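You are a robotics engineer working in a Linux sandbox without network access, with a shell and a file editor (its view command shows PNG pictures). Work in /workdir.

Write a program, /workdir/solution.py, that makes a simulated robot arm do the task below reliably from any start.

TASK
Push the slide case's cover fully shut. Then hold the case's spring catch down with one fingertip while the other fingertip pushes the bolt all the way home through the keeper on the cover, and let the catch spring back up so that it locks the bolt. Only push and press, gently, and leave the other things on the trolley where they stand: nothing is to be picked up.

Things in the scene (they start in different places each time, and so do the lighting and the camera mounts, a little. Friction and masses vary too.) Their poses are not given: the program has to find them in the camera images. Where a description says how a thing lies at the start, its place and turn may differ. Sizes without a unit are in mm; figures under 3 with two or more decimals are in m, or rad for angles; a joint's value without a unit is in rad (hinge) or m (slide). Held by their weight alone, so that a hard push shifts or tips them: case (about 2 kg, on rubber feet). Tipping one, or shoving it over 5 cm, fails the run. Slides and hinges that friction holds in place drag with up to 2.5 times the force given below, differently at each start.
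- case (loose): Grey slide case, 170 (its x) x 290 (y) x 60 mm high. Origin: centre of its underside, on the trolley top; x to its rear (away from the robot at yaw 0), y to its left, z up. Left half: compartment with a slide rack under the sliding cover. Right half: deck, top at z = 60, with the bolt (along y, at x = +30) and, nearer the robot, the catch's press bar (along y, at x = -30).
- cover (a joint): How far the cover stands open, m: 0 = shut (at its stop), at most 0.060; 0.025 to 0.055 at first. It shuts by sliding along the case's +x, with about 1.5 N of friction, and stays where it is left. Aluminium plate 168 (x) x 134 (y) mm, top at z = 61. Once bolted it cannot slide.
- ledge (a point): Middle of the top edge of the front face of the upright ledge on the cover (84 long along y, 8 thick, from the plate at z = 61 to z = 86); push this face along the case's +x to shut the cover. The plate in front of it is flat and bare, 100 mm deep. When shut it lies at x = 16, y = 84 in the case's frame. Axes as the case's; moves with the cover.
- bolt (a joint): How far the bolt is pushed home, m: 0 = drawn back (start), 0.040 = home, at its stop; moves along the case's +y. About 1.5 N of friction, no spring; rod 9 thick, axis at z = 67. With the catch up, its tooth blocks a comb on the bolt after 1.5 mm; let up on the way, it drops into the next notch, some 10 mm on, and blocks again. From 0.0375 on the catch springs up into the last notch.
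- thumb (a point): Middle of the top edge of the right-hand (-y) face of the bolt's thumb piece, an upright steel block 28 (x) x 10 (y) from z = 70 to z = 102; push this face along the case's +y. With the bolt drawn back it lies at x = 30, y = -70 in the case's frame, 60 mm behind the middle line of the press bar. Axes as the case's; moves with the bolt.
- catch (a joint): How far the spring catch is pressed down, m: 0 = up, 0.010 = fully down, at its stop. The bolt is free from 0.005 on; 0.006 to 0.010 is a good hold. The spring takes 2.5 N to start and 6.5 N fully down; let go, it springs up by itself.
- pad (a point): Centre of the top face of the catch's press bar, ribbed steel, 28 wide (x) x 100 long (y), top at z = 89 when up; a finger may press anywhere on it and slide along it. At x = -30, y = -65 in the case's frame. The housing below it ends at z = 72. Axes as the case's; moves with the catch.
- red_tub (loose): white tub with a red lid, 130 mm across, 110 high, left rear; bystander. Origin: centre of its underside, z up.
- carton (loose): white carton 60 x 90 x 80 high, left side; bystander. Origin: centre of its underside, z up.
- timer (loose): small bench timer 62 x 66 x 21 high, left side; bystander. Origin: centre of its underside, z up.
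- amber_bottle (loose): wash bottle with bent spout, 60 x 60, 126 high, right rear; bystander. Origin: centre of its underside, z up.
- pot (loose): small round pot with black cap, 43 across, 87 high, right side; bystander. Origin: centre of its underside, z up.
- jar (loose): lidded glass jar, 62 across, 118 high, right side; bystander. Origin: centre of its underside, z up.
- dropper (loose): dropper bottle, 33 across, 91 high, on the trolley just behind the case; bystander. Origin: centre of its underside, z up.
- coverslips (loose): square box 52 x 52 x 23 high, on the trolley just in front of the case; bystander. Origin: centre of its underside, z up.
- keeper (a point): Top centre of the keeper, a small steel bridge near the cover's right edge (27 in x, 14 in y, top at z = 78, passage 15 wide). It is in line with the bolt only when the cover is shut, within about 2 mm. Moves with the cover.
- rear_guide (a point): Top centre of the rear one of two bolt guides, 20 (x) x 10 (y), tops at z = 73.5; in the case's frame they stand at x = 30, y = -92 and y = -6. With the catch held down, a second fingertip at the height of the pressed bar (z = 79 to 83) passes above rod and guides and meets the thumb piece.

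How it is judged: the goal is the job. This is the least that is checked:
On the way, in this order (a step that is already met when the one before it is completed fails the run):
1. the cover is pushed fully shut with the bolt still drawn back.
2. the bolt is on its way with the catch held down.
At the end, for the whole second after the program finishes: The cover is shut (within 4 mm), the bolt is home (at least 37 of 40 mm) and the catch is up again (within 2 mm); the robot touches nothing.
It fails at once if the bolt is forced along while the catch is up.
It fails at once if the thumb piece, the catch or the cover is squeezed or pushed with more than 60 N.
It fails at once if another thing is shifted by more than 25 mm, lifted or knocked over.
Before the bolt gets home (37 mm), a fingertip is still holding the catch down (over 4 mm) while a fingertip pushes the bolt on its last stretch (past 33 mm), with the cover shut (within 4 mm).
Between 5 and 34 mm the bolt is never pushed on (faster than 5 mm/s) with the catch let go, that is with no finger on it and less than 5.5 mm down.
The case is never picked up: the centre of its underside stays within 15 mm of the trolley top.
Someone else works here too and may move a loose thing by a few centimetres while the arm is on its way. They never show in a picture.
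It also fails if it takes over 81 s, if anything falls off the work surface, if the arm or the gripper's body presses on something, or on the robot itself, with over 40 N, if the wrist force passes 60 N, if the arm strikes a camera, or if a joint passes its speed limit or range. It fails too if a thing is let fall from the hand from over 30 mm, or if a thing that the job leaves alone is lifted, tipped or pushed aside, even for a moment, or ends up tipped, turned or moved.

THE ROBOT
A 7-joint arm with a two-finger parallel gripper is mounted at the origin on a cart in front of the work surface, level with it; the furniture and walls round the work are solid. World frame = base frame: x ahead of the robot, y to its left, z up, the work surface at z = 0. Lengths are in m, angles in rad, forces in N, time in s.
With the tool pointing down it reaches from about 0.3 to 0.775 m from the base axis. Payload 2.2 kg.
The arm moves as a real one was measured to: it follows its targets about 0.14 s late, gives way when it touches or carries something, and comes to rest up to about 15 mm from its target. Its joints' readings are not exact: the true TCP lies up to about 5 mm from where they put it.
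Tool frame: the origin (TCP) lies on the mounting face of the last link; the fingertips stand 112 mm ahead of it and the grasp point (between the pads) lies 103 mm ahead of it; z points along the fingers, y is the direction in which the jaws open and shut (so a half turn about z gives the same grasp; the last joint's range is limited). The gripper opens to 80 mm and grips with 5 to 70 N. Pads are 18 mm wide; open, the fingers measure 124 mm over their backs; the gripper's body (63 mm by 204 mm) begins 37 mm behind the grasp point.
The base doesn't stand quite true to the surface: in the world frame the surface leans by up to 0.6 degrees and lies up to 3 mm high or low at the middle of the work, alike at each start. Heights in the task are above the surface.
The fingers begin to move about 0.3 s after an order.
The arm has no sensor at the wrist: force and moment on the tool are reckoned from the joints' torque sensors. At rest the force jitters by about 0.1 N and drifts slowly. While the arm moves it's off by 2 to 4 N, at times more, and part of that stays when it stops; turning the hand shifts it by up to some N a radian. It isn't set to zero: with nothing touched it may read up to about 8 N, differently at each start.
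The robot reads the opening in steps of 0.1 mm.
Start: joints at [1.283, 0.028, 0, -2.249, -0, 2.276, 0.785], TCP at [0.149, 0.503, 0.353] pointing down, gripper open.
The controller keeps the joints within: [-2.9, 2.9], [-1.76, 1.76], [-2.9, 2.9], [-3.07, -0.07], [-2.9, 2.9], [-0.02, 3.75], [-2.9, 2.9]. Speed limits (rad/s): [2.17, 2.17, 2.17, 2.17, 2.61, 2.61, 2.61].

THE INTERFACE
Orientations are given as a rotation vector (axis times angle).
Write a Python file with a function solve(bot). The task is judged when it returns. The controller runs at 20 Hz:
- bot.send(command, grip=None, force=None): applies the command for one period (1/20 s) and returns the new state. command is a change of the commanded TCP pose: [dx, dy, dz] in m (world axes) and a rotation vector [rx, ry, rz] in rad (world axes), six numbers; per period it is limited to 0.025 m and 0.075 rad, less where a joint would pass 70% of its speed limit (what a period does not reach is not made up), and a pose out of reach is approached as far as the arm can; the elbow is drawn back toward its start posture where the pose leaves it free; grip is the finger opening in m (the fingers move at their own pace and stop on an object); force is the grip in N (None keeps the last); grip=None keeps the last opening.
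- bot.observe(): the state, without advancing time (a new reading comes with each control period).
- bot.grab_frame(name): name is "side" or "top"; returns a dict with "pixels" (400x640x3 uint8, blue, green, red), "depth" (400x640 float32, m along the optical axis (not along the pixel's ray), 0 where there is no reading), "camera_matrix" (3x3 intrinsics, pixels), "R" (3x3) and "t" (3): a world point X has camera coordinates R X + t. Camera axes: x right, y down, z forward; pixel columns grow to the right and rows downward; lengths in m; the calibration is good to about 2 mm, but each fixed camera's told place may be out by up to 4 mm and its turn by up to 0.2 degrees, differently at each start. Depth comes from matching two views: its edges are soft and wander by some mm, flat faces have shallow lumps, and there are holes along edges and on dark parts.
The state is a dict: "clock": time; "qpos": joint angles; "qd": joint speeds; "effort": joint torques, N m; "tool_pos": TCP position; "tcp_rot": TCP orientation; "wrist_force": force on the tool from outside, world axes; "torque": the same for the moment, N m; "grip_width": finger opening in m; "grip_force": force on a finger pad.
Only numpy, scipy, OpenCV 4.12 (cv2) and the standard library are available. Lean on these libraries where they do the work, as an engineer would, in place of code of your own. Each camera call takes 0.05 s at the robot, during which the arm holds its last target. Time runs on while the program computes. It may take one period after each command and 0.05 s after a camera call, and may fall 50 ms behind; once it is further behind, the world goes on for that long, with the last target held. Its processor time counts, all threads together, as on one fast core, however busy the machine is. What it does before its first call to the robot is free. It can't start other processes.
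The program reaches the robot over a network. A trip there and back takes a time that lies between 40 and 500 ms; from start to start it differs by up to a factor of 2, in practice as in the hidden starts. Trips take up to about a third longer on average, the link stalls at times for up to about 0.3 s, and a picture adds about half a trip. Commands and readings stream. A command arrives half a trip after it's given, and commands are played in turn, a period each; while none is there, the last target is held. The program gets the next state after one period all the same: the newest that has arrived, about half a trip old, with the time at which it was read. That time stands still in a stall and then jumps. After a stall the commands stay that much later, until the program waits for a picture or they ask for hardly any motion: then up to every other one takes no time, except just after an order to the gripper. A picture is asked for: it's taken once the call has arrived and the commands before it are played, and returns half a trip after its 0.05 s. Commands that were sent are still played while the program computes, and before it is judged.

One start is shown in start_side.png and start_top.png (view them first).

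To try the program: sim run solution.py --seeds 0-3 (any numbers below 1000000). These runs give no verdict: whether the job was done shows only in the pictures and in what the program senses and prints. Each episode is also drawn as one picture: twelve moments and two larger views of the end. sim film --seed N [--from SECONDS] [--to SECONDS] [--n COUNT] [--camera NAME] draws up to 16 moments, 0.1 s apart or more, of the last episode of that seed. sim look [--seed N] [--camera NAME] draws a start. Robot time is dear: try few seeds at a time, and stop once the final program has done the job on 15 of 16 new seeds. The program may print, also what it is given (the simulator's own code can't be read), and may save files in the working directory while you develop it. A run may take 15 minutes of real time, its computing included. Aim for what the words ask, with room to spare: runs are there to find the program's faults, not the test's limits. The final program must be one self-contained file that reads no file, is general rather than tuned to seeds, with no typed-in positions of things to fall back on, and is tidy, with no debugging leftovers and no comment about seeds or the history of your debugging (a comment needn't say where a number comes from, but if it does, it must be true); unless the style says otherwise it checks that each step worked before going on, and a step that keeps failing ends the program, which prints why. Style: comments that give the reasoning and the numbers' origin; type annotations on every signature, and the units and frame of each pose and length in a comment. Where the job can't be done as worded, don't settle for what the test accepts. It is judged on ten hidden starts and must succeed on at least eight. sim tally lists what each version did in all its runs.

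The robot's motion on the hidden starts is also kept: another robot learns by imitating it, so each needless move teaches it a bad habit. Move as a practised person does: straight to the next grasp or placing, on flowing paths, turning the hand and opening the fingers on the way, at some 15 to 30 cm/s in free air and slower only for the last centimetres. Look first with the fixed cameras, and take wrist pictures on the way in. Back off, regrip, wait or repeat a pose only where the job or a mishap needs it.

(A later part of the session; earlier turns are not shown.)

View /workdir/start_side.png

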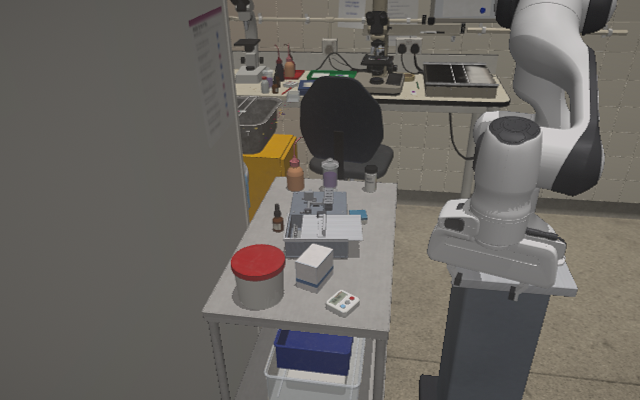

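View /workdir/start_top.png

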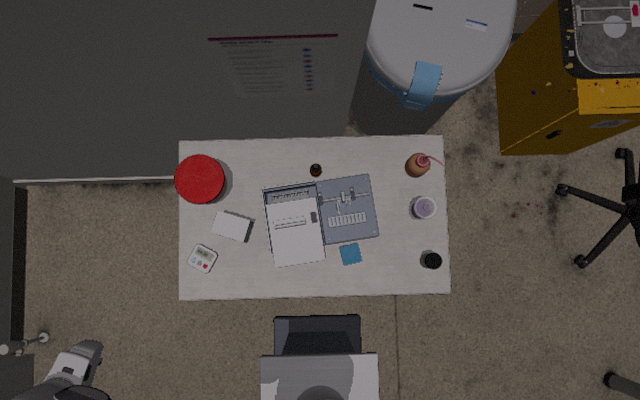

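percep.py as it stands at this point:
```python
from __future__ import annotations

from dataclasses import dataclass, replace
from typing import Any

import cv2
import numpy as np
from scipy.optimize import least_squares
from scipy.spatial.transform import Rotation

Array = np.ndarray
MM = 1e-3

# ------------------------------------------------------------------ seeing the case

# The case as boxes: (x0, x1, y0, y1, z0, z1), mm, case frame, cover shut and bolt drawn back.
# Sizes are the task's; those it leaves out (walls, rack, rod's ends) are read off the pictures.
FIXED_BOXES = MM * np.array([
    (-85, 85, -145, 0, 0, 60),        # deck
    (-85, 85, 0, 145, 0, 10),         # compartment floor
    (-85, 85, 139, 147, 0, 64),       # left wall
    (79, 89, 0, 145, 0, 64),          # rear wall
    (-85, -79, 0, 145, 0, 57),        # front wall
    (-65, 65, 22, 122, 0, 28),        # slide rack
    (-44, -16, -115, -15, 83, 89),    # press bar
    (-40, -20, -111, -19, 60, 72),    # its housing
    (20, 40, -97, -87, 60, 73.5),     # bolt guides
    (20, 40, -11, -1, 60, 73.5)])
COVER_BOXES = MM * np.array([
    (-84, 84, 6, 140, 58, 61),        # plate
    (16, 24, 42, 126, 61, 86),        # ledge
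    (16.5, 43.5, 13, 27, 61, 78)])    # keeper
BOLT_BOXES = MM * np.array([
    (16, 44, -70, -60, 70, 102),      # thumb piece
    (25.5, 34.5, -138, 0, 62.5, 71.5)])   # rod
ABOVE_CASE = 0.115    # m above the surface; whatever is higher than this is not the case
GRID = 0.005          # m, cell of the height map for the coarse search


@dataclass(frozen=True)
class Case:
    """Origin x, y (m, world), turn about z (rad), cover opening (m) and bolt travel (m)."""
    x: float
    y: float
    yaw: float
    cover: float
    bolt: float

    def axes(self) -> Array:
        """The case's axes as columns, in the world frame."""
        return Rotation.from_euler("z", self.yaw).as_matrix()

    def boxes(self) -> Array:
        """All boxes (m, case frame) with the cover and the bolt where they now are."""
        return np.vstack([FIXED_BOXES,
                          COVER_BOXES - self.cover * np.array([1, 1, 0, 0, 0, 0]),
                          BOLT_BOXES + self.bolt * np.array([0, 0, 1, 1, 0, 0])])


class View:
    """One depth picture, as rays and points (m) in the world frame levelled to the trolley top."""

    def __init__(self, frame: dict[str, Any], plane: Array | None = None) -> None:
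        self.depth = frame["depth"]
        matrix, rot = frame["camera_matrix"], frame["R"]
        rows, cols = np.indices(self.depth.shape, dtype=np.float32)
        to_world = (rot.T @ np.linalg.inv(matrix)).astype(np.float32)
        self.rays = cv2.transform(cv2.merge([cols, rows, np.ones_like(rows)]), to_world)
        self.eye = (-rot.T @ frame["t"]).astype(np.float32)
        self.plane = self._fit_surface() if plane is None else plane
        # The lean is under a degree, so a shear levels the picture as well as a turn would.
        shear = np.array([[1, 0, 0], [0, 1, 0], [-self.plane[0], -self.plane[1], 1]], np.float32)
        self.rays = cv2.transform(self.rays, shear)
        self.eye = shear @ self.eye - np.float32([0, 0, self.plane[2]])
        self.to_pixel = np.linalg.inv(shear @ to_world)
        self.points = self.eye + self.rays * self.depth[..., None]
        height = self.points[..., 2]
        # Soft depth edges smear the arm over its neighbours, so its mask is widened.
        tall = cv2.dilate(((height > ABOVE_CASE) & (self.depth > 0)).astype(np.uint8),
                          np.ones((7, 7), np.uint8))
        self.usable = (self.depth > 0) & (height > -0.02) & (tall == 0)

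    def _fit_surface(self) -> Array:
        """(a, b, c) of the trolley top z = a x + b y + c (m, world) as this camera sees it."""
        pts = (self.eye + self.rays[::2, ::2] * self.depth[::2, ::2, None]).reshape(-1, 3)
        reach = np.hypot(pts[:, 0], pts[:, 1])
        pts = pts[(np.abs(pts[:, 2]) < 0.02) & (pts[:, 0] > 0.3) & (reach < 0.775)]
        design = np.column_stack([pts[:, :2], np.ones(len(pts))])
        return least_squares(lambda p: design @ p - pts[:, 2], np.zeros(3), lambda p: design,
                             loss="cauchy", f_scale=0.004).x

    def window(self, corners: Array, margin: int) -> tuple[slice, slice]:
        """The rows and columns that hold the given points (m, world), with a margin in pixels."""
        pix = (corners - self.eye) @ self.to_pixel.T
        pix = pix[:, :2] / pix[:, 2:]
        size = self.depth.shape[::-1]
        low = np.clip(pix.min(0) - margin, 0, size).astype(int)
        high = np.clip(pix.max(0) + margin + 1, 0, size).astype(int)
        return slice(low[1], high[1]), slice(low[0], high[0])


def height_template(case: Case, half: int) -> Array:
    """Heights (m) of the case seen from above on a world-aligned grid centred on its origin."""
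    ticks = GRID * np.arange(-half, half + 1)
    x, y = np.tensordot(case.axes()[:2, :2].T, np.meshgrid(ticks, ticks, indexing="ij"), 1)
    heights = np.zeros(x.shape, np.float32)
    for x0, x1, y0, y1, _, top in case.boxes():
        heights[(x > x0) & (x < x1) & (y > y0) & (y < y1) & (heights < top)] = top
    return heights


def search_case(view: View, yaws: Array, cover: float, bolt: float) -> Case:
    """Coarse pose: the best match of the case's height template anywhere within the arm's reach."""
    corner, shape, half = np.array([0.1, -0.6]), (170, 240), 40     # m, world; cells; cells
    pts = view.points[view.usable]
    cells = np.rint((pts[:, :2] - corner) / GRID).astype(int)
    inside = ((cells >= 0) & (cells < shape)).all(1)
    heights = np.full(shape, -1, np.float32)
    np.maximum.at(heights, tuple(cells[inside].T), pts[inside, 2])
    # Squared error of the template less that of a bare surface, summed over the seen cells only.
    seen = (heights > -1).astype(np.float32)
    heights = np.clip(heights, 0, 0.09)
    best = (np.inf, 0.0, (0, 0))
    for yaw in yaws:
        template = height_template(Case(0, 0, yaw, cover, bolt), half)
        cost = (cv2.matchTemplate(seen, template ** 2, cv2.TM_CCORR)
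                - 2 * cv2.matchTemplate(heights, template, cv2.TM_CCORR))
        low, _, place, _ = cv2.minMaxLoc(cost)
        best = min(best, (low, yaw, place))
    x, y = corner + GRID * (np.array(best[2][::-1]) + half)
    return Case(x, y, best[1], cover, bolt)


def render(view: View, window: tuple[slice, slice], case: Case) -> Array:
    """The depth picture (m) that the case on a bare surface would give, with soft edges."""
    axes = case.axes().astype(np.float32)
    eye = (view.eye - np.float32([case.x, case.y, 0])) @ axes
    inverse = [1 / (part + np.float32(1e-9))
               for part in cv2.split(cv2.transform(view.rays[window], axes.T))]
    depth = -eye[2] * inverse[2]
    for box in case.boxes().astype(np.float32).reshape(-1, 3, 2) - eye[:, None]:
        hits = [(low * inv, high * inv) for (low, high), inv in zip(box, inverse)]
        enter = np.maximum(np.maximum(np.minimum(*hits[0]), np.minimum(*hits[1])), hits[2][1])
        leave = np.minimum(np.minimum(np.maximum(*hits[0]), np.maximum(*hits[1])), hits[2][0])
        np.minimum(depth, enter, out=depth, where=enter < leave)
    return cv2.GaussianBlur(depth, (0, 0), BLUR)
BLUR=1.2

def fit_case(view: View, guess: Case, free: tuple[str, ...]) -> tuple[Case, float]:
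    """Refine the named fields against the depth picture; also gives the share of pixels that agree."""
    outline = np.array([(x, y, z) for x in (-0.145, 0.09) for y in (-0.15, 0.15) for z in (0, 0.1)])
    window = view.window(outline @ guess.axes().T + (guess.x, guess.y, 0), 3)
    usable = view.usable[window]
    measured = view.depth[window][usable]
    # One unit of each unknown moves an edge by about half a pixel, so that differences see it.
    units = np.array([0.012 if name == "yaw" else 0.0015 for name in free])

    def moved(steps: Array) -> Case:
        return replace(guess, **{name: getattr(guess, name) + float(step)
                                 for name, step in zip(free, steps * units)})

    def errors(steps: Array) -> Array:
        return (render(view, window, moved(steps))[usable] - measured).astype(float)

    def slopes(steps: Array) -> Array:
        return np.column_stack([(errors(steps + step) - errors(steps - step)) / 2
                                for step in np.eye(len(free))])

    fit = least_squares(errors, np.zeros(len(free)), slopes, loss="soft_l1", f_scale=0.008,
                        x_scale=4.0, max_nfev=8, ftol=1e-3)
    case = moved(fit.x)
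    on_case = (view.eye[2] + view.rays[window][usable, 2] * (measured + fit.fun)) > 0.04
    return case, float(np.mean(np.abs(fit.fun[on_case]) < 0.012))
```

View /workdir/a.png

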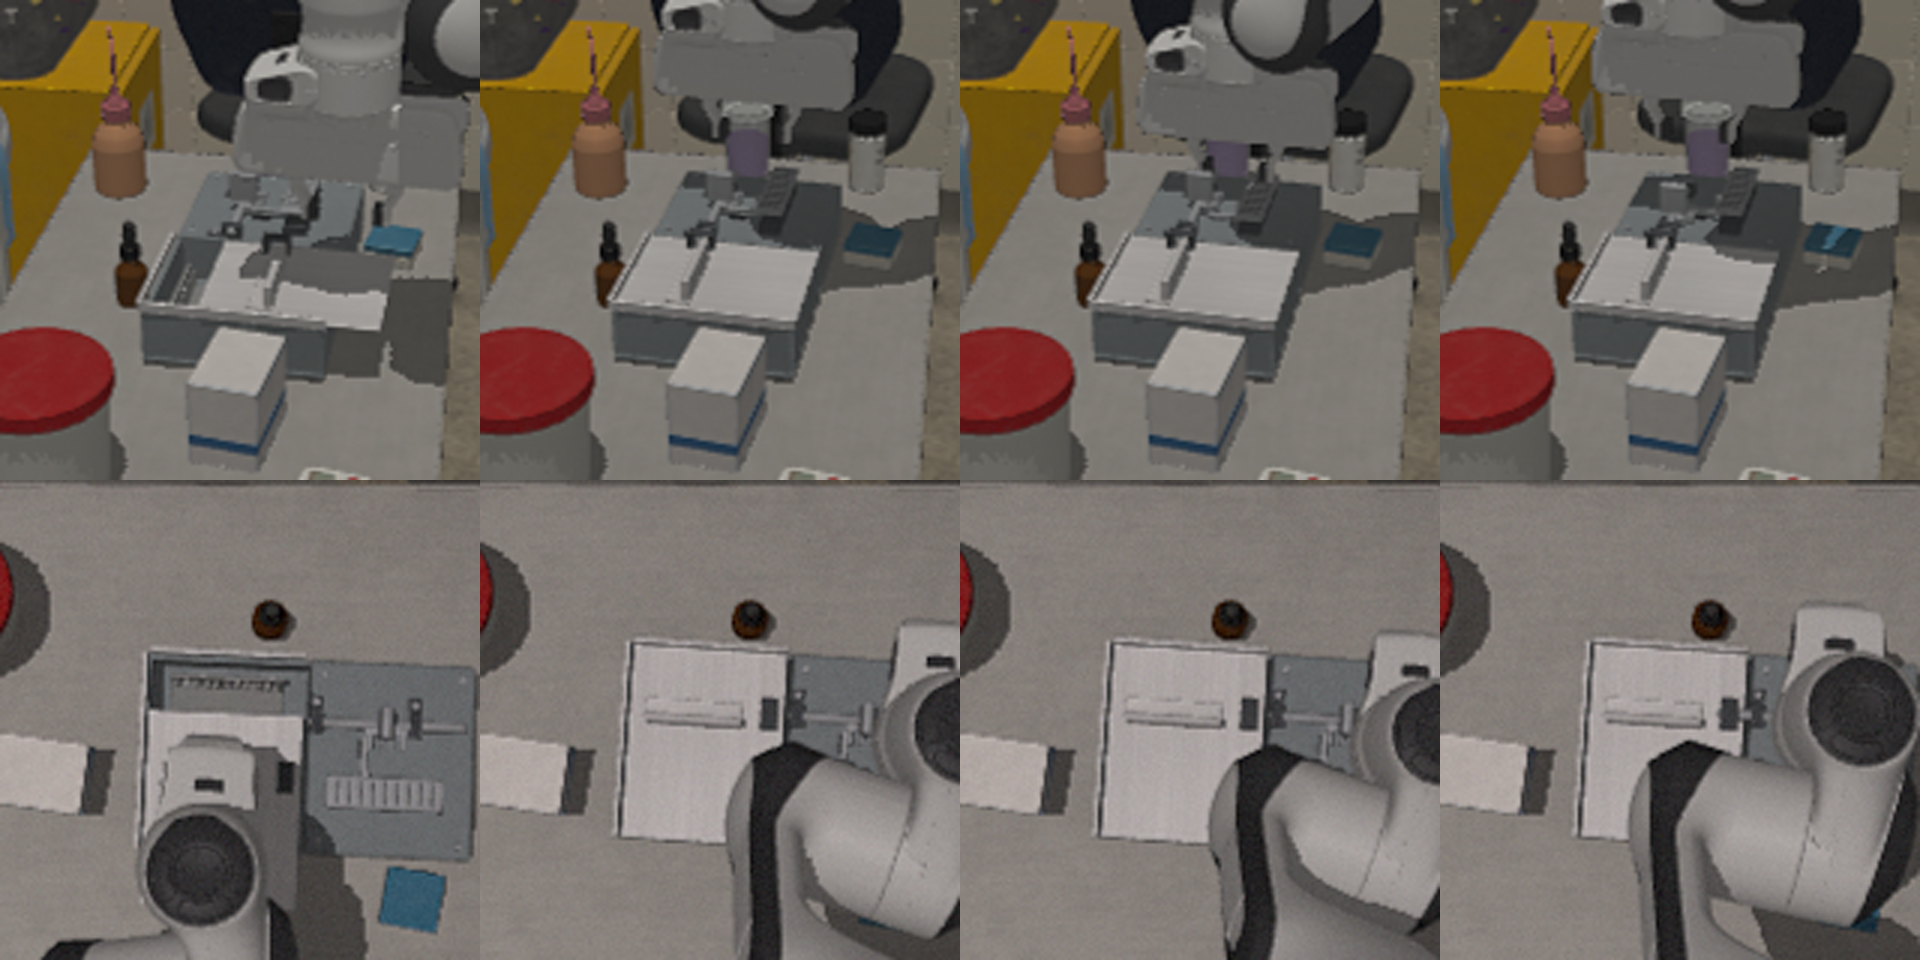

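```bash
cd /workdir; python3 - <<'E'
p=open("percep.py").read()
p=p.replace("BLUR=1.2\n","\n").replace("(0, 0), BLUR)","(0, 0), EDGE_BLUR)")
p=p.replace("GRID = 0.005 ","EDGE_BLUR = 1.2       # pixels, about as soft as the cameras' depth edges\nGRID = 0.005 ")
p=p.replace("from scipy.optimize","from scipy.interpolate import BSpline\nfrom scipy.optimize")
p=p.replace('''    def boxes(self)''','''    def to_world(self, points: Array | list) -> Array:
        """Points (m) from the case frame to the world frame; z stays the height above the surface."""
        return np.asarray(points) @ self.axes().T + (self.x, self.y, 0)

    def to_case(self, points: Array) -> Array:
        """Points (m) from the world frame to the case frame."""
        return (points - (self.x, self.y, 0)) @ self.axes()

    def boxes(self)''').replace("outline @ guess.axes().T + (guess.x, guess.y, 0)","guess.to_world(outline)")
head='''"""Shut the slide case's cover, hold its catch down and push its bolt home.

The case is found by fitting a box model to the fixed cameras' depth. The cameras and the joints
are each some millimetres out, so every push ends by touch. The bolt is pushed by turning the hand
about the fingertip that holds the catch: dragging that fingertip along the bar would add its
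friction to the bolt's, and the two together come close to the 8 N or so that shift the case.

Units are m, rad, s and N unless noted. "World" is the base frame, "case" the case's own frame.
"""
'''
body='''

class StepFailed(Exception):
    """A step did not work; the message says why."""


class Cameras:
    """Finds the case with both cameras, then follows it with the side one, which sees under the hand."""

    def __init__(self, bot: Any) -> None:
        self.bot = bot
        top, side = View(bot.grab_frame("top")), View(bot.grab_frame("side"))
        free = ("x", "y", "yaw", "cover")
        # 40 mm is the middle of the cover's starting range; the case's front faces the robot.
        guess = search_case(top, np.radians(np.arange(-72, 73, 4)), 0.040, 0.0)
        from_top, agreement = fit_case(top, guess, free)
        if agreement < MIN_AGREEMENT:
            raise StepFailed("the top camera does not show the case")
        from_side, _ = fit_case(side, from_top, free)
        # The cameras' mounting errors are independent, so the mean of the two is the best guess.
        self.side_bias = np.array([from_side.x - from_top.x, from_side.y - from_top.y]) / 2
        self.side_plane = side.plane
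        self.case = replace(from_top, x=from_top.x + self.side_bias[0], y=from_top.y + self.side_bias[1])
        # World z (m) of the surface under the case, held to the 3 mm that the task allows for it.
        self.surface = float(np.clip((top.plane + side.plane) / 2 @ (self.case.x, self.case.y, 1),
                                     -0.003, 0.003))

    def look(self, cover: float, bolt: float) -> Case:
        """Find the case afresh, starting from the cover opening and bolt travel (m) expected."""
        for _ in range(TRIES):
            view = View(self.bot.grab_frame("side"), self.side_plane)
            guess = search_case(view, self.case.yaw + np.radians(np.arange(-20, 21, 4)), cover, bolt)
            seen, agreement = fit_case(view, guess, ("x", "y", "yaw", "cover", "bolt"))
            if agreement >= MIN_AGREEMENT:
                self.case = replace(seen, x=seen.x - self.side_bias[0], y=seen.y - self.side_bias[1])
                return self.case
        raise StepFailed("the side camera does not show the case")


# ------------------------------------------------------------------ moving the arm

PERIOD = 0.05         # s
FINGERTIP = 0.112     # m, from the TCP to the fingertips along the tool's z
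OPENING = 0.050       # m; puts the middles of the fingertips 60 mm apart, like bar and thumb piece
HALF_SPAN = 0.030     # m, from the hand's axis to the middle of a fingertip
ACCELERATION = 0.6    # m/s^2
TOUCH = 0.8           # N; the lightest thing to be felt drags with 1.5 N
BUMP = 18.0           # N; twice what catch and bolt take together, and far below the 40 N allowed


class Arm:
    """Steers the downward-pointing hand by its tip, the point midway between the fingertips.

    Points are in m, in the world frame with z counted from the surface. `yaw` (rad, world) is the
    direction from the front finger to the rear one.
    """

    def __init__(self, bot: Any, surface: float) -> None:
        self.bot = bot
        self.origin = np.array([0, 0, surface])
        self.state = bot.observe()
        self.idle_force = self.state["wrist_force"]
        self.sent_tcp = self.state["tool_pos"]
        self.sent_rot = Rotation.from_rotvec(self.state["tcp_rot"])
        self.target, self.target_yaw = self.tip(), self.yaw()
        self.sag = np.zeros(3)      # m, world: how far the arm at rest stays short of its target

    def tip(self) -> Array:
        """Where the joints put the tip."""
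        reach = Rotation.from_rotvec(self.state["tcp_rot"]).apply([0, 0, FINGERTIP])
        return self.state["tool_pos"] + reach - self.origin

    def jaw_axis(self) -> Array:
        """Unit vector (world) from the front finger to the rear one."""
        return Rotation.from_rotvec(self.state["tcp_rot"]).apply([0, 1, 0])

    def yaw(self) -> float:
        """The hand's yaw by the joints."""
        x, y, _ = self.jaw_axis()
        return float(np.arctan2(y, x))

    def load(self) -> float:
        """Force (N) on both fingers together. The pad reading is their mean, and unlike the wrist
        estimate it is not disturbed by the arm's own motion."""
        return 2 * self.state["grip_force"]

    def measure_sag(self) -> None:
        """Note the resting error; to be called after a picture, which gives the arm time to settle."""
        self.state = self.bot.observe()
        self.sag = self.target - self.tip()

    def step(self, target: Array, yaw: float, guarded: bool = True) -> None:
        """Command a tip position and yaw for one period; if guarded, a hard contact ends the step."""
        tcp = target + self.origin + (0, 0, FINGERTIP)
        rot = Rotation.from_euler("xz", [np.pi, yaw + np.pi / 2])
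        change = np.r_[tcp - self.sent_tcp, (rot * self.sent_rot.inv()).as_rotvec()]
        self.state = self.bot.send(change, grip=OPENING)
        self.sent_tcp, self.sent_rot, self.target, self.target_yaw = tcp, rot, target, yaw
        force = max(self.load(), np.linalg.norm(self.state["wrist_force"] - self.idle_force))
        if guarded and force > BUMP:
            raise StepFailed(f"the hand met {force:.0f} N")

    def path(self, points: Array, yaw: float, top_speed: float, start_speed: float = 0.0,
             end_speed: float = 0.0) -> list[tuple[Array, float]]:
        """One (target, yaw) per period along a curve that rounds off the points and ends on the last.

        Speeds are in m/s. The hand turns on the way, and the sag is allowed for.
        """
        control = np.vstack([self.target, points + self.sag])
        degree = min(2, len(control) - 1)
        knots = np.r_[[0] * degree, np.linspace(0, 1, len(control) - degree + 1), [1] * degree]
        curve = BSpline(knots, control, degree)(np.linspace(0, 1, 200))
        along = np.r_[0, np.cumsum(np.linalg.norm(np.diff(curve, axis=0), axis=1) + 1e-9)]
        speed = np.sqrt(np.minimum(start_speed ** 2 + 2 * ACCELERATION * along,
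                                   end_speed ** 2 + 2 * ACCELERATION * (along[-1] - along)))
        speed = np.minimum(speed, top_speed)
        times = np.r_[0, np.cumsum(2 * np.diff(along) / (speed[1:] + speed[:-1]))]
        turn = yaw - self.target_yaw
        count = int(np.ceil(max(times[-1], abs(turn) / 0.6) / PERIOD))    # 0.6 rad/s on average
        ticks = np.linspace(0, times[-1], count + 1)[1:]
        targets = np.column_stack([np.interp(ticks, times, column) for column in curve.T])
        share = ticks / times[-1]
        return list(zip(targets, self.target_yaw + turn * share ** 2 * (3 - 2 * share)))

    def move(self, points: Array, yaw: float, top_speed: float, start_speed: float = 0.0,
             guarded: bool = True) -> None:
        """Follow such a path to rest at its end."""
        for target, heading in self.path(points, yaw, top_speed, start_speed):
            self.step(target, heading, guarded)


# ------------------------------------------------------------------ the job
# Lengths in m, case frame.

FREE_SPEED = 0.28     # m/s
HOVER = 0.122         # fingertips 20 mm above the thumb piece, the case's highest part
LEDGE_X = 0.016       # the ledge's face with the cover shut
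PUSH_Y = 0.070        # 14 mm inboard of the ledge's middle, which turns the case less
PUSH_Z = 0.072        # just below the middle of the ledge (61 to 86 mm)
FINGER_BACK = 0.041   # from the hand's axis to where the rear finger's back meets the ledge
BAR_TOP = 0.089
HOLD = 0.0078         # catch depth, near the middle of the good hold (6 to 10 mm)
FREE_DEPTH = 0.0058   # the bolt is pushed only with the catch this deep; it is free from 5 mm
THUMB_Y = -0.070      # the thumb piece's face with the bolt drawn back
STROKE = 0.040
PIVOT = np.array([-0.030, -0.059])    # on the bar's middle line, abreast of the finger at half stroke
FINGER_HALF_WIDTH = 0.009
FINGER_RADII = np.array([0.055, 0.070])   # inner and outer edge of the rear finger from the pivot
GAP = 0.012           # room left for the cameras' and joints' errors when coming down beside a part
CREEP = 0.012         # m/s at a stop; the arm yields about 0.6 N/mm, so 0.3 s of delay adds 2 N
STOP_RISE = 1.5       # N above the sliding drag that mark a stop
SERVO = 2.0           # 1/s, height feedback; steady with up to about 0.7 s of delay


def cover_hover(case: Case) -> Array:
    """Tip position (case frame) above the bare plate from which the push on the ledge begins."""
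    return np.array([LEDGE_X - case.cover - FINGER_BACK - 2 * GAP, PUSH_Y, HOVER])


def bolt_hover(case: Case) -> tuple[Array, float]:
    """Tip position and yaw (case frame): front finger above the pivot, rear one short of the thumb piece."""
    behind = THUMB_Y + case.bolt - FINGER_HALF_WIDTH - GAP - PIVOT[1]
    turn = float(np.arcsin(behind / (2 * HALF_SPAN)))
    return np.r_[PIVOT, HOVER] + half_span(turn), turn


def half_span(yaw: float) -> Array:
    """From the front fingertip to the tip, in the frame that the yaw is given in."""
    return HALF_SPAN * np.array([np.cos(yaw), np.sin(yaw), 0])


def front_finger(arm: Arm) -> Array:
    """Where the joints put the front fingertip (world)."""
    return arm.tip() - HALF_SPAN * arm.jaw_axis()


def leading_edge(arm: Arm, case: Case) -> float:
    """y (case frame) of the rear finger's edge that is foremost in the bolt's direction."""
    turn = arm.yaw() - case.yaw
    return float(case.to_case(front_finger(arm))[1] + np.max(FINGER_RADII * np.sin(turn))
                 + FINGER_HALF_WIDTH * np.cos(turn))


def push_cover(arm: Arm, case: Case) -> None:
    """Swoop down in front of the ledge and push it with the rear finger's back until its stop is felt."""
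    start, shut = cover_hover(case)[0], LEDGE_X - FINGER_BACK
    route = [(start, PUSH_Y, PUSH_Z + 0.012), (start + 0.008, PUSH_Y, PUSH_Z),
             (start + 0.028, PUSH_Y, PUSH_Z), (shut, PUSH_Y, PUSH_Z)]
    loads = []
    # The arm yields to the drag, so this ends some millimetres short of the stop.
    for target, yaw in arm.path(case.to_world(route), case.yaw, 0.08, end_speed=CREEP):
        arm.step(target, yaw)
        loads.append(arm.load())
    for _ in range(int(0.035 / CREEP / PERIOD)):    # 35 mm covers the yield and the cameras' error
        rise = SERVO * (PUSH_Z - arm.tip()[2])
        arm.step(arm.target + PERIOD * case.axes() @ (CREEP, 0, rise), case.yaw)
        loads.append(arm.load())
        left = shut - case.to_case(arm.tip())[0]
        if left < GAP and at_stop(loads):
            return
        if left < -GAP:
            break
    raise StepFailed("the cover's stop was not felt")


def at_stop(loads: list[float]) -> bool:
    """Whether the newest of a push's forces (N, one per period) stand clear of its sliding drag."""
    sliding = [load for load in loads if load > TOUCH]
    return len(sliding) > 4 and min(loads[-2:]) > np.percentile(sliding, 30) + STOP_RISE


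def press_catch(arm: Arm, case: Case) -> float:
    """Lower the front finger on to the bar until the bolt is free; gives the bar's top (m) as felt."""
    hover, turn = bolt_hover(case)
    yaw, speed = case.yaw + turn, 0.03
    route = case.to_world([(*hover[:2], HOVER - 0.012), (*hover[:2], BAR_TOP + 0.004)])
    descent = iter(arm.path(route, yaw, 0.10, end_speed=speed))
    # The spring's preload holds the bar up at first, so the first touch gives its top well.
    while arm.load() < TOUCH:
        if arm.target[2] - arm.sag[2] < BAR_TOP - 0.025:
            raise StepFailed("the finger did not meet the press bar")
        arm.step(*next(descent, (arm.target - (0, 0, speed * PERIOD), yaw)))
    top = float(front_finger(arm)[2])
    if top > BAR_TOP + 0.009:       # the thumb piece stands 13 mm higher
        raise StepFailed("a finger landed on something higher than the press bar")
    for _ in range(int(3 / PERIOD)):
        depth = top - front_finger(arm)[2]
        if depth > FREE_DEPTH:
            return top
        arm.step(arm.target - (0, 0, SERVO * (HOLD + 0.002 - depth) * PERIOD), arm.target_yaw)
    raise StepFailed("the catch does not go down")


def swing(arm: Arm, speed: float, rise: float) -> None:
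    """One period of turning about the front fingertip: the rear one's speed and the climb in m/s."""
    yaw = arm.target_yaw + speed * PERIOD / (2 * HALF_SPAN)
    arm.step(arm.target - half_span(arm.target_yaw) + half_span(yaw) + (0, 0, rise * PERIOD), yaw)


def push_bolt(arm: Arm, case: Case, top: float) -> float:
    """Swing the rear finger to the bolt's stop with the catch held; gives the bolt's travel (m)."""
    def spring(depth: float) -> float:
        """The catch's force (N) at a depth (m), by the task's figures."""
        return 2.5 + 400 * depth

    first_touch, speed, loads = None, 0.0, []
    zero = arm.load() - spring(top - front_finger(arm)[2])
    for _ in range(int(8 / PERIOD)):
        depth, edge = top - front_finger(arm)[2], leading_edge(arm, case)
        loads.append(arm.load() - spring(depth) - zero)
        if first_touch is None and loads[-1] > TOUCH:
            first_touch = edge
        travel = case.bolt + (0.0 if first_touch is None else edge - first_touch)
        if at_stop(loads) or travel > STROKE + 0.008:
            return travel
        if edge > THUMB_Y + STROKE + 2 * GAP:
            break
        wanted = np.clip(2.0 * (STROKE - 0.004 - travel), CREEP, 0.045) if depth > 0.0052 else 0.0
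        speed = min(wanted, speed + 0.01)
        swing(arm, speed, SERVO * (depth - HOLD))
    raise StepFailed("the bolt's stop was not felt")


def release_catch(arm: Arm, top: float) -> float:
    """Ease off the thumb piece, then rise; gives the catch depth (m) at which the bar was last felt."""
    for _ in range(5):
        swing(arm, -0.03, 0.0)
    depth = top - front_finger(arm)[2]
    for _ in range(int(2 / PERIOD)):
        swing(arm, 0.0, 0.035)
        if arm.load() < TOUCH:
            break
        depth = top - front_finger(arm)[2]
        if depth < 0.002:
            break
    return depth


def lift(arm: Arm, height: float, start_speed: float = 0.0) -> None:
    """Take the hand straight up, off whatever it touches, to a height (m) above the surface."""
    arm.move(np.array([[*arm.tip()[:2], height]]), arm.target_yaw, 0.15, start_speed, guarded=False)


def shut_cover(arm: Arm, cameras: Cameras) -> None:
    """Shut the cover; ends above the bolt, having seen it shut from there."""
    for _ in range(TRIES):
        case = cameras.case
        arm.move(case.to_world([cover_hover(case)]), case.yaw, FREE_SPEED)
        # Someone may have moved the case while the arm was on its way.
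        case = cameras.look(case.cover, 0.0)
        arm.measure_sag()
        try:
            push_cover(arm, case)
        except StepFailed as error:
            why = str(error)
            lift(arm, HOVER)
            cameras.look(case.cover / 2, 0.0)
            continue
        # Back off the ledge before rising, and be at full height before the press bar.
        x = case.to_case(arm.tip())[0]
        hover, turn = bolt_hover(replace(case, bolt=0.0))
        route = [(x - 0.012, PUSH_Y, PUSH_Z + 0.005), (x - 0.012, PUSH_Y - 0.02, HOVER + 0.005),
                 (hover[0], -0.02, HOVER + 0.005), hover]
        arm.move(case.to_world(route), case.yaw + turn, 0.22)
        case = cameras.look(0.0, 0.0)
        if case.cover < 0.006:      # about twice the side camera's scatter
            return
        why = f"it still stands {case.cover / MM:.0f} mm open"
    raise StepFailed(f"the cover could not be shut: {why}")


def lock_bolt(arm: Arm, cameras: Cameras) -> None:
    """Push the bolt home under the held catch and let the catch up; ends clear of the case."""
    bolt = 0.0
    for _ in range(TRIES):
        case = replace(cameras.case, bolt=bolt)
        arm.measure_sag()
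        try:
            top = press_catch(arm, case)
            bolt = push_bolt(arm, case, top)
            depth = release_catch(arm, top)
            print("DBG", top, bolt, depth)
            if bolt < STROKE - 0.005:       # halfway to the last notch but one
                raise StepFailed(f"it stopped after {bolt / MM:.0f} mm")
            if depth > 0.0035:      # a tooth that misses its notch keeps the catch 5 mm down
                raise StepFailed(f"the catch stayed {depth / MM:.0f} mm down")
            why = None
        except StepFailed as error:
            why = str(error)
        lift(arm, HOVER + 0.02, 0.035)
        seen = cameras.look(0.0, min(bolt, STROKE))
        if why is None and seen.bolt > STROKE - 0.010 and seen.cover < 0.008:
            return
        why = why or f"it is seen at {seen.bolt / MM:.0f} mm, the cover {seen.cover / MM:.0f} mm open"
        print("DBG retry", why)
        bolt = float(np.clip(seen.bolt, 0, STROKE))
        hover, turn = bolt_hover(replace(seen, bolt=bolt))
        arm.move(seen.to_world([hover]), seen.yaw + turn, FREE_SPEED)
        cameras.look(0.0, bolt)
    raise StepFailed(f"the bolt could not be locked: {why}")


def solve(bot: Any) -> None:
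    """Do the job, or print why it could not be done."""
    try:
        cameras = Cameras(bot)
        arm = Arm(bot, cameras.surface)
        shut_cover(arm, cameras)
        lock_bolt(arm, cameras)
    except StepFailed as error:
        print(f"Stopped: {error}.")
    else:
        print("Done: cover shut, bolt home, catch up.")
'''
p=p.replace("MM = 1e-3\n","MM = 1e-3\nTRIES = 3             # of each step, before the program gives up\ncv2.setNumThreads(1)  # all threads' time counts, and the pictures are small\n")
p=p.replace("GRID = 0.005 ","MIN_AGREEMENT = 0.7   # share of the case's pixels that must match; good fits reach about 0.9\nGRID = 0.005 ")
open("solution.py","w").write(head+p+body)
E
cat > hook.py <<'E'

import pickle as _p
_solve=solve;_log=[];_fr=[];_cases=[];_tag=["start"]
def _wrap(name):
    f=globals()[name]
    def g(*a,**k):
        _tag[0]=name
        if isinstance(a[1],Case): _cases.append((name,tuple(vars(a[1]).values())))
        try:
            r=f(*a,**k)
        except StepFailed as e:
            print("  !!",name,e);raise
        finally: _tag[0]="free"
        if r is not None: print("  ",name,"%.1f"%(r*1e3),"t %.1f"%a[0].state["clock"])
        return r
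    globals()[name]=g
for _n in ("push_cover","press_catch","push_bolt","release_catch"): _wrap(_n)
_st=Arm.step
def _step(s,t,y,guarded=True):
    try:_st(s,t,y,guarded)
    finally:_log.append((_tag[0],s.state["clock"],s.target.copy(),s.target_yaw,s.tip(),s.yaw(),s.load(),s.state["wrist_force"]-s.idle_force,s.origin[2],front_finger(s)))
Arm.step=_step
_fc=fit_case
def fit_case(v,g,fr):
    c,q=_fc(v,g,fr);print("   see %.1f %.1f yaw %.1f c %.1f b %.1f q %.2f"%(c.x*1e3,c.y*1e3,np.degrees(c.yaw),c.cover*1e3,c.bolt*1e3,q));return c,q
class _B:
    def __init__(s,b):s.b=b;s.send=b.send;s.observe=b.observe
    def grab_frame(s,n):
        f=s.b.grab_frame(n);_fr.append(f);return f
def solve(bot):
    b=_B(bot);_solve(b)
    for _ in range(10):bot.send(np.zeros(6))
    b.grab_frame("top");b.grab_frame("side")
    n="data/r_%d_%d.pkl"%(_cases[0][1][0]*1e3,_cases[0][1][1]*1e3);print(n)
    _p.dump((_cases,_log,_fr),open(n,"wb"))
E
cat > pl2.py <<'E'
import pickle,sys,numpy as np
from solution import Case
cs,log,fr=pickle.load(open(sys.argv[1],"rb"));cs={k:Case(*v) for k,v in cs}
st=int(sys.argv[2]) if len(sys.argv)>2 else 2
np.set_printoptions(precision=1,suppress=True,linewidth=200);c=cs["push_cover"]
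for i,(tag,t,q,qy,p,y,l,F,o,ff) in enumerate(log):
    c=cs.get(tag,c)
    if i%st or (i<45) or (len(sys.argv)>3 and tag not in sys.argv[3:]):continue
    print(tag[:10],"%.2f"%t,c.to_case(q)*1e3,"%.1f"%np.degrees(qy-c.yaw),"|",c.to_case(p)*1e3,"%.1f"%np.degrees(y-c.yaw),"ff",c.to_case(ff)*1e3,"L %.2f"%l,F@c.axes())
E
cat solution.py hook.py > dev.py; sim run dev.py --seeds 0-1
```

```text
seed 0: ran (7.65 s, 0.19 s of it while the program computed)
  peaks (forces smoothed over 0.04 s; joint_speed as a share of its limit): {'wrist_N': 16.22, 'joint_speed': 0.34}
  printed:
       see 496.4 -53.5 yaw -2.6 c 51.3 b 0.0 q 0.97
       see 491.2 -52.6 yaw -2.5 c 49.3 b 0.0 q 0.89
       see 490.3 -52.9 yaw -2.7 c 49.9 b 2.7 q 0.89
    Stopped: the hand met 18 N.
    data/r_492_-53.pkl
seed 1: ran (25.07 s, 0.1 s of it while the program computed)
  peaks (forces smoothed over 0.04 s; joint_speed as a share of its limit): {'wrist_N': 19.26, 'joint_speed': 0.45}
  printed:
       see 543.9 10.6 yaw 25.2 c 33.1 b 0.0 q 0.98
       see 544.8 8.3 yaw 25.6 c 32.1 b 0.0 q 0.88
       see 544.5 7.6 yaw 25.1 c 32.8 b 1.4 q 0.91
       see 545.0 8.1 yaw 25.3 c -2.4 b 0.0 q 0.94
       press_catch 87.9 t 8.6
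       push_bolt 18.0 t 9.8
       release_catch 4.8 t 10.8
    DBG 0.08790059042029129 0.01798022022518124 0.004750861269496837
       see 543.2 9.4 yaw 25.8 c -2.4 b 30.7 q 0.94
    DBG retry it stopped after 18 mm
       see 544.5 9.8 yaw 25.2 c -2.2 b 29.5 q 0.91
      !! press_catch the hand met 18 N
       see 544.2 8.2 yaw 25.1 c -2.4 b 27.2 q 0.95
    DBG retry the hand met 18 N
       see 544.7 8.9 yaw 25.4 c -3.4 b 28.5 q 0.94
      !! press_catch the hand met 18 N
       see 544.2 10.0 yaw 25.6 c -2.0 b 27.5 q 0.92
    DBG retry the hand met 18 N
       see 544.3 9.5 yaw 25.9 c -2.5 b 26.2 q 0.93
    Stopped: the bolt could not be locked: the hand met 18 N.
    data/r_544_8.pkl
seed 0 drawn, picture: /workdir/pics/film_7_0.png
seed 1 drawn, picture: /workdir/pics/film_7_1.png
2 run
```

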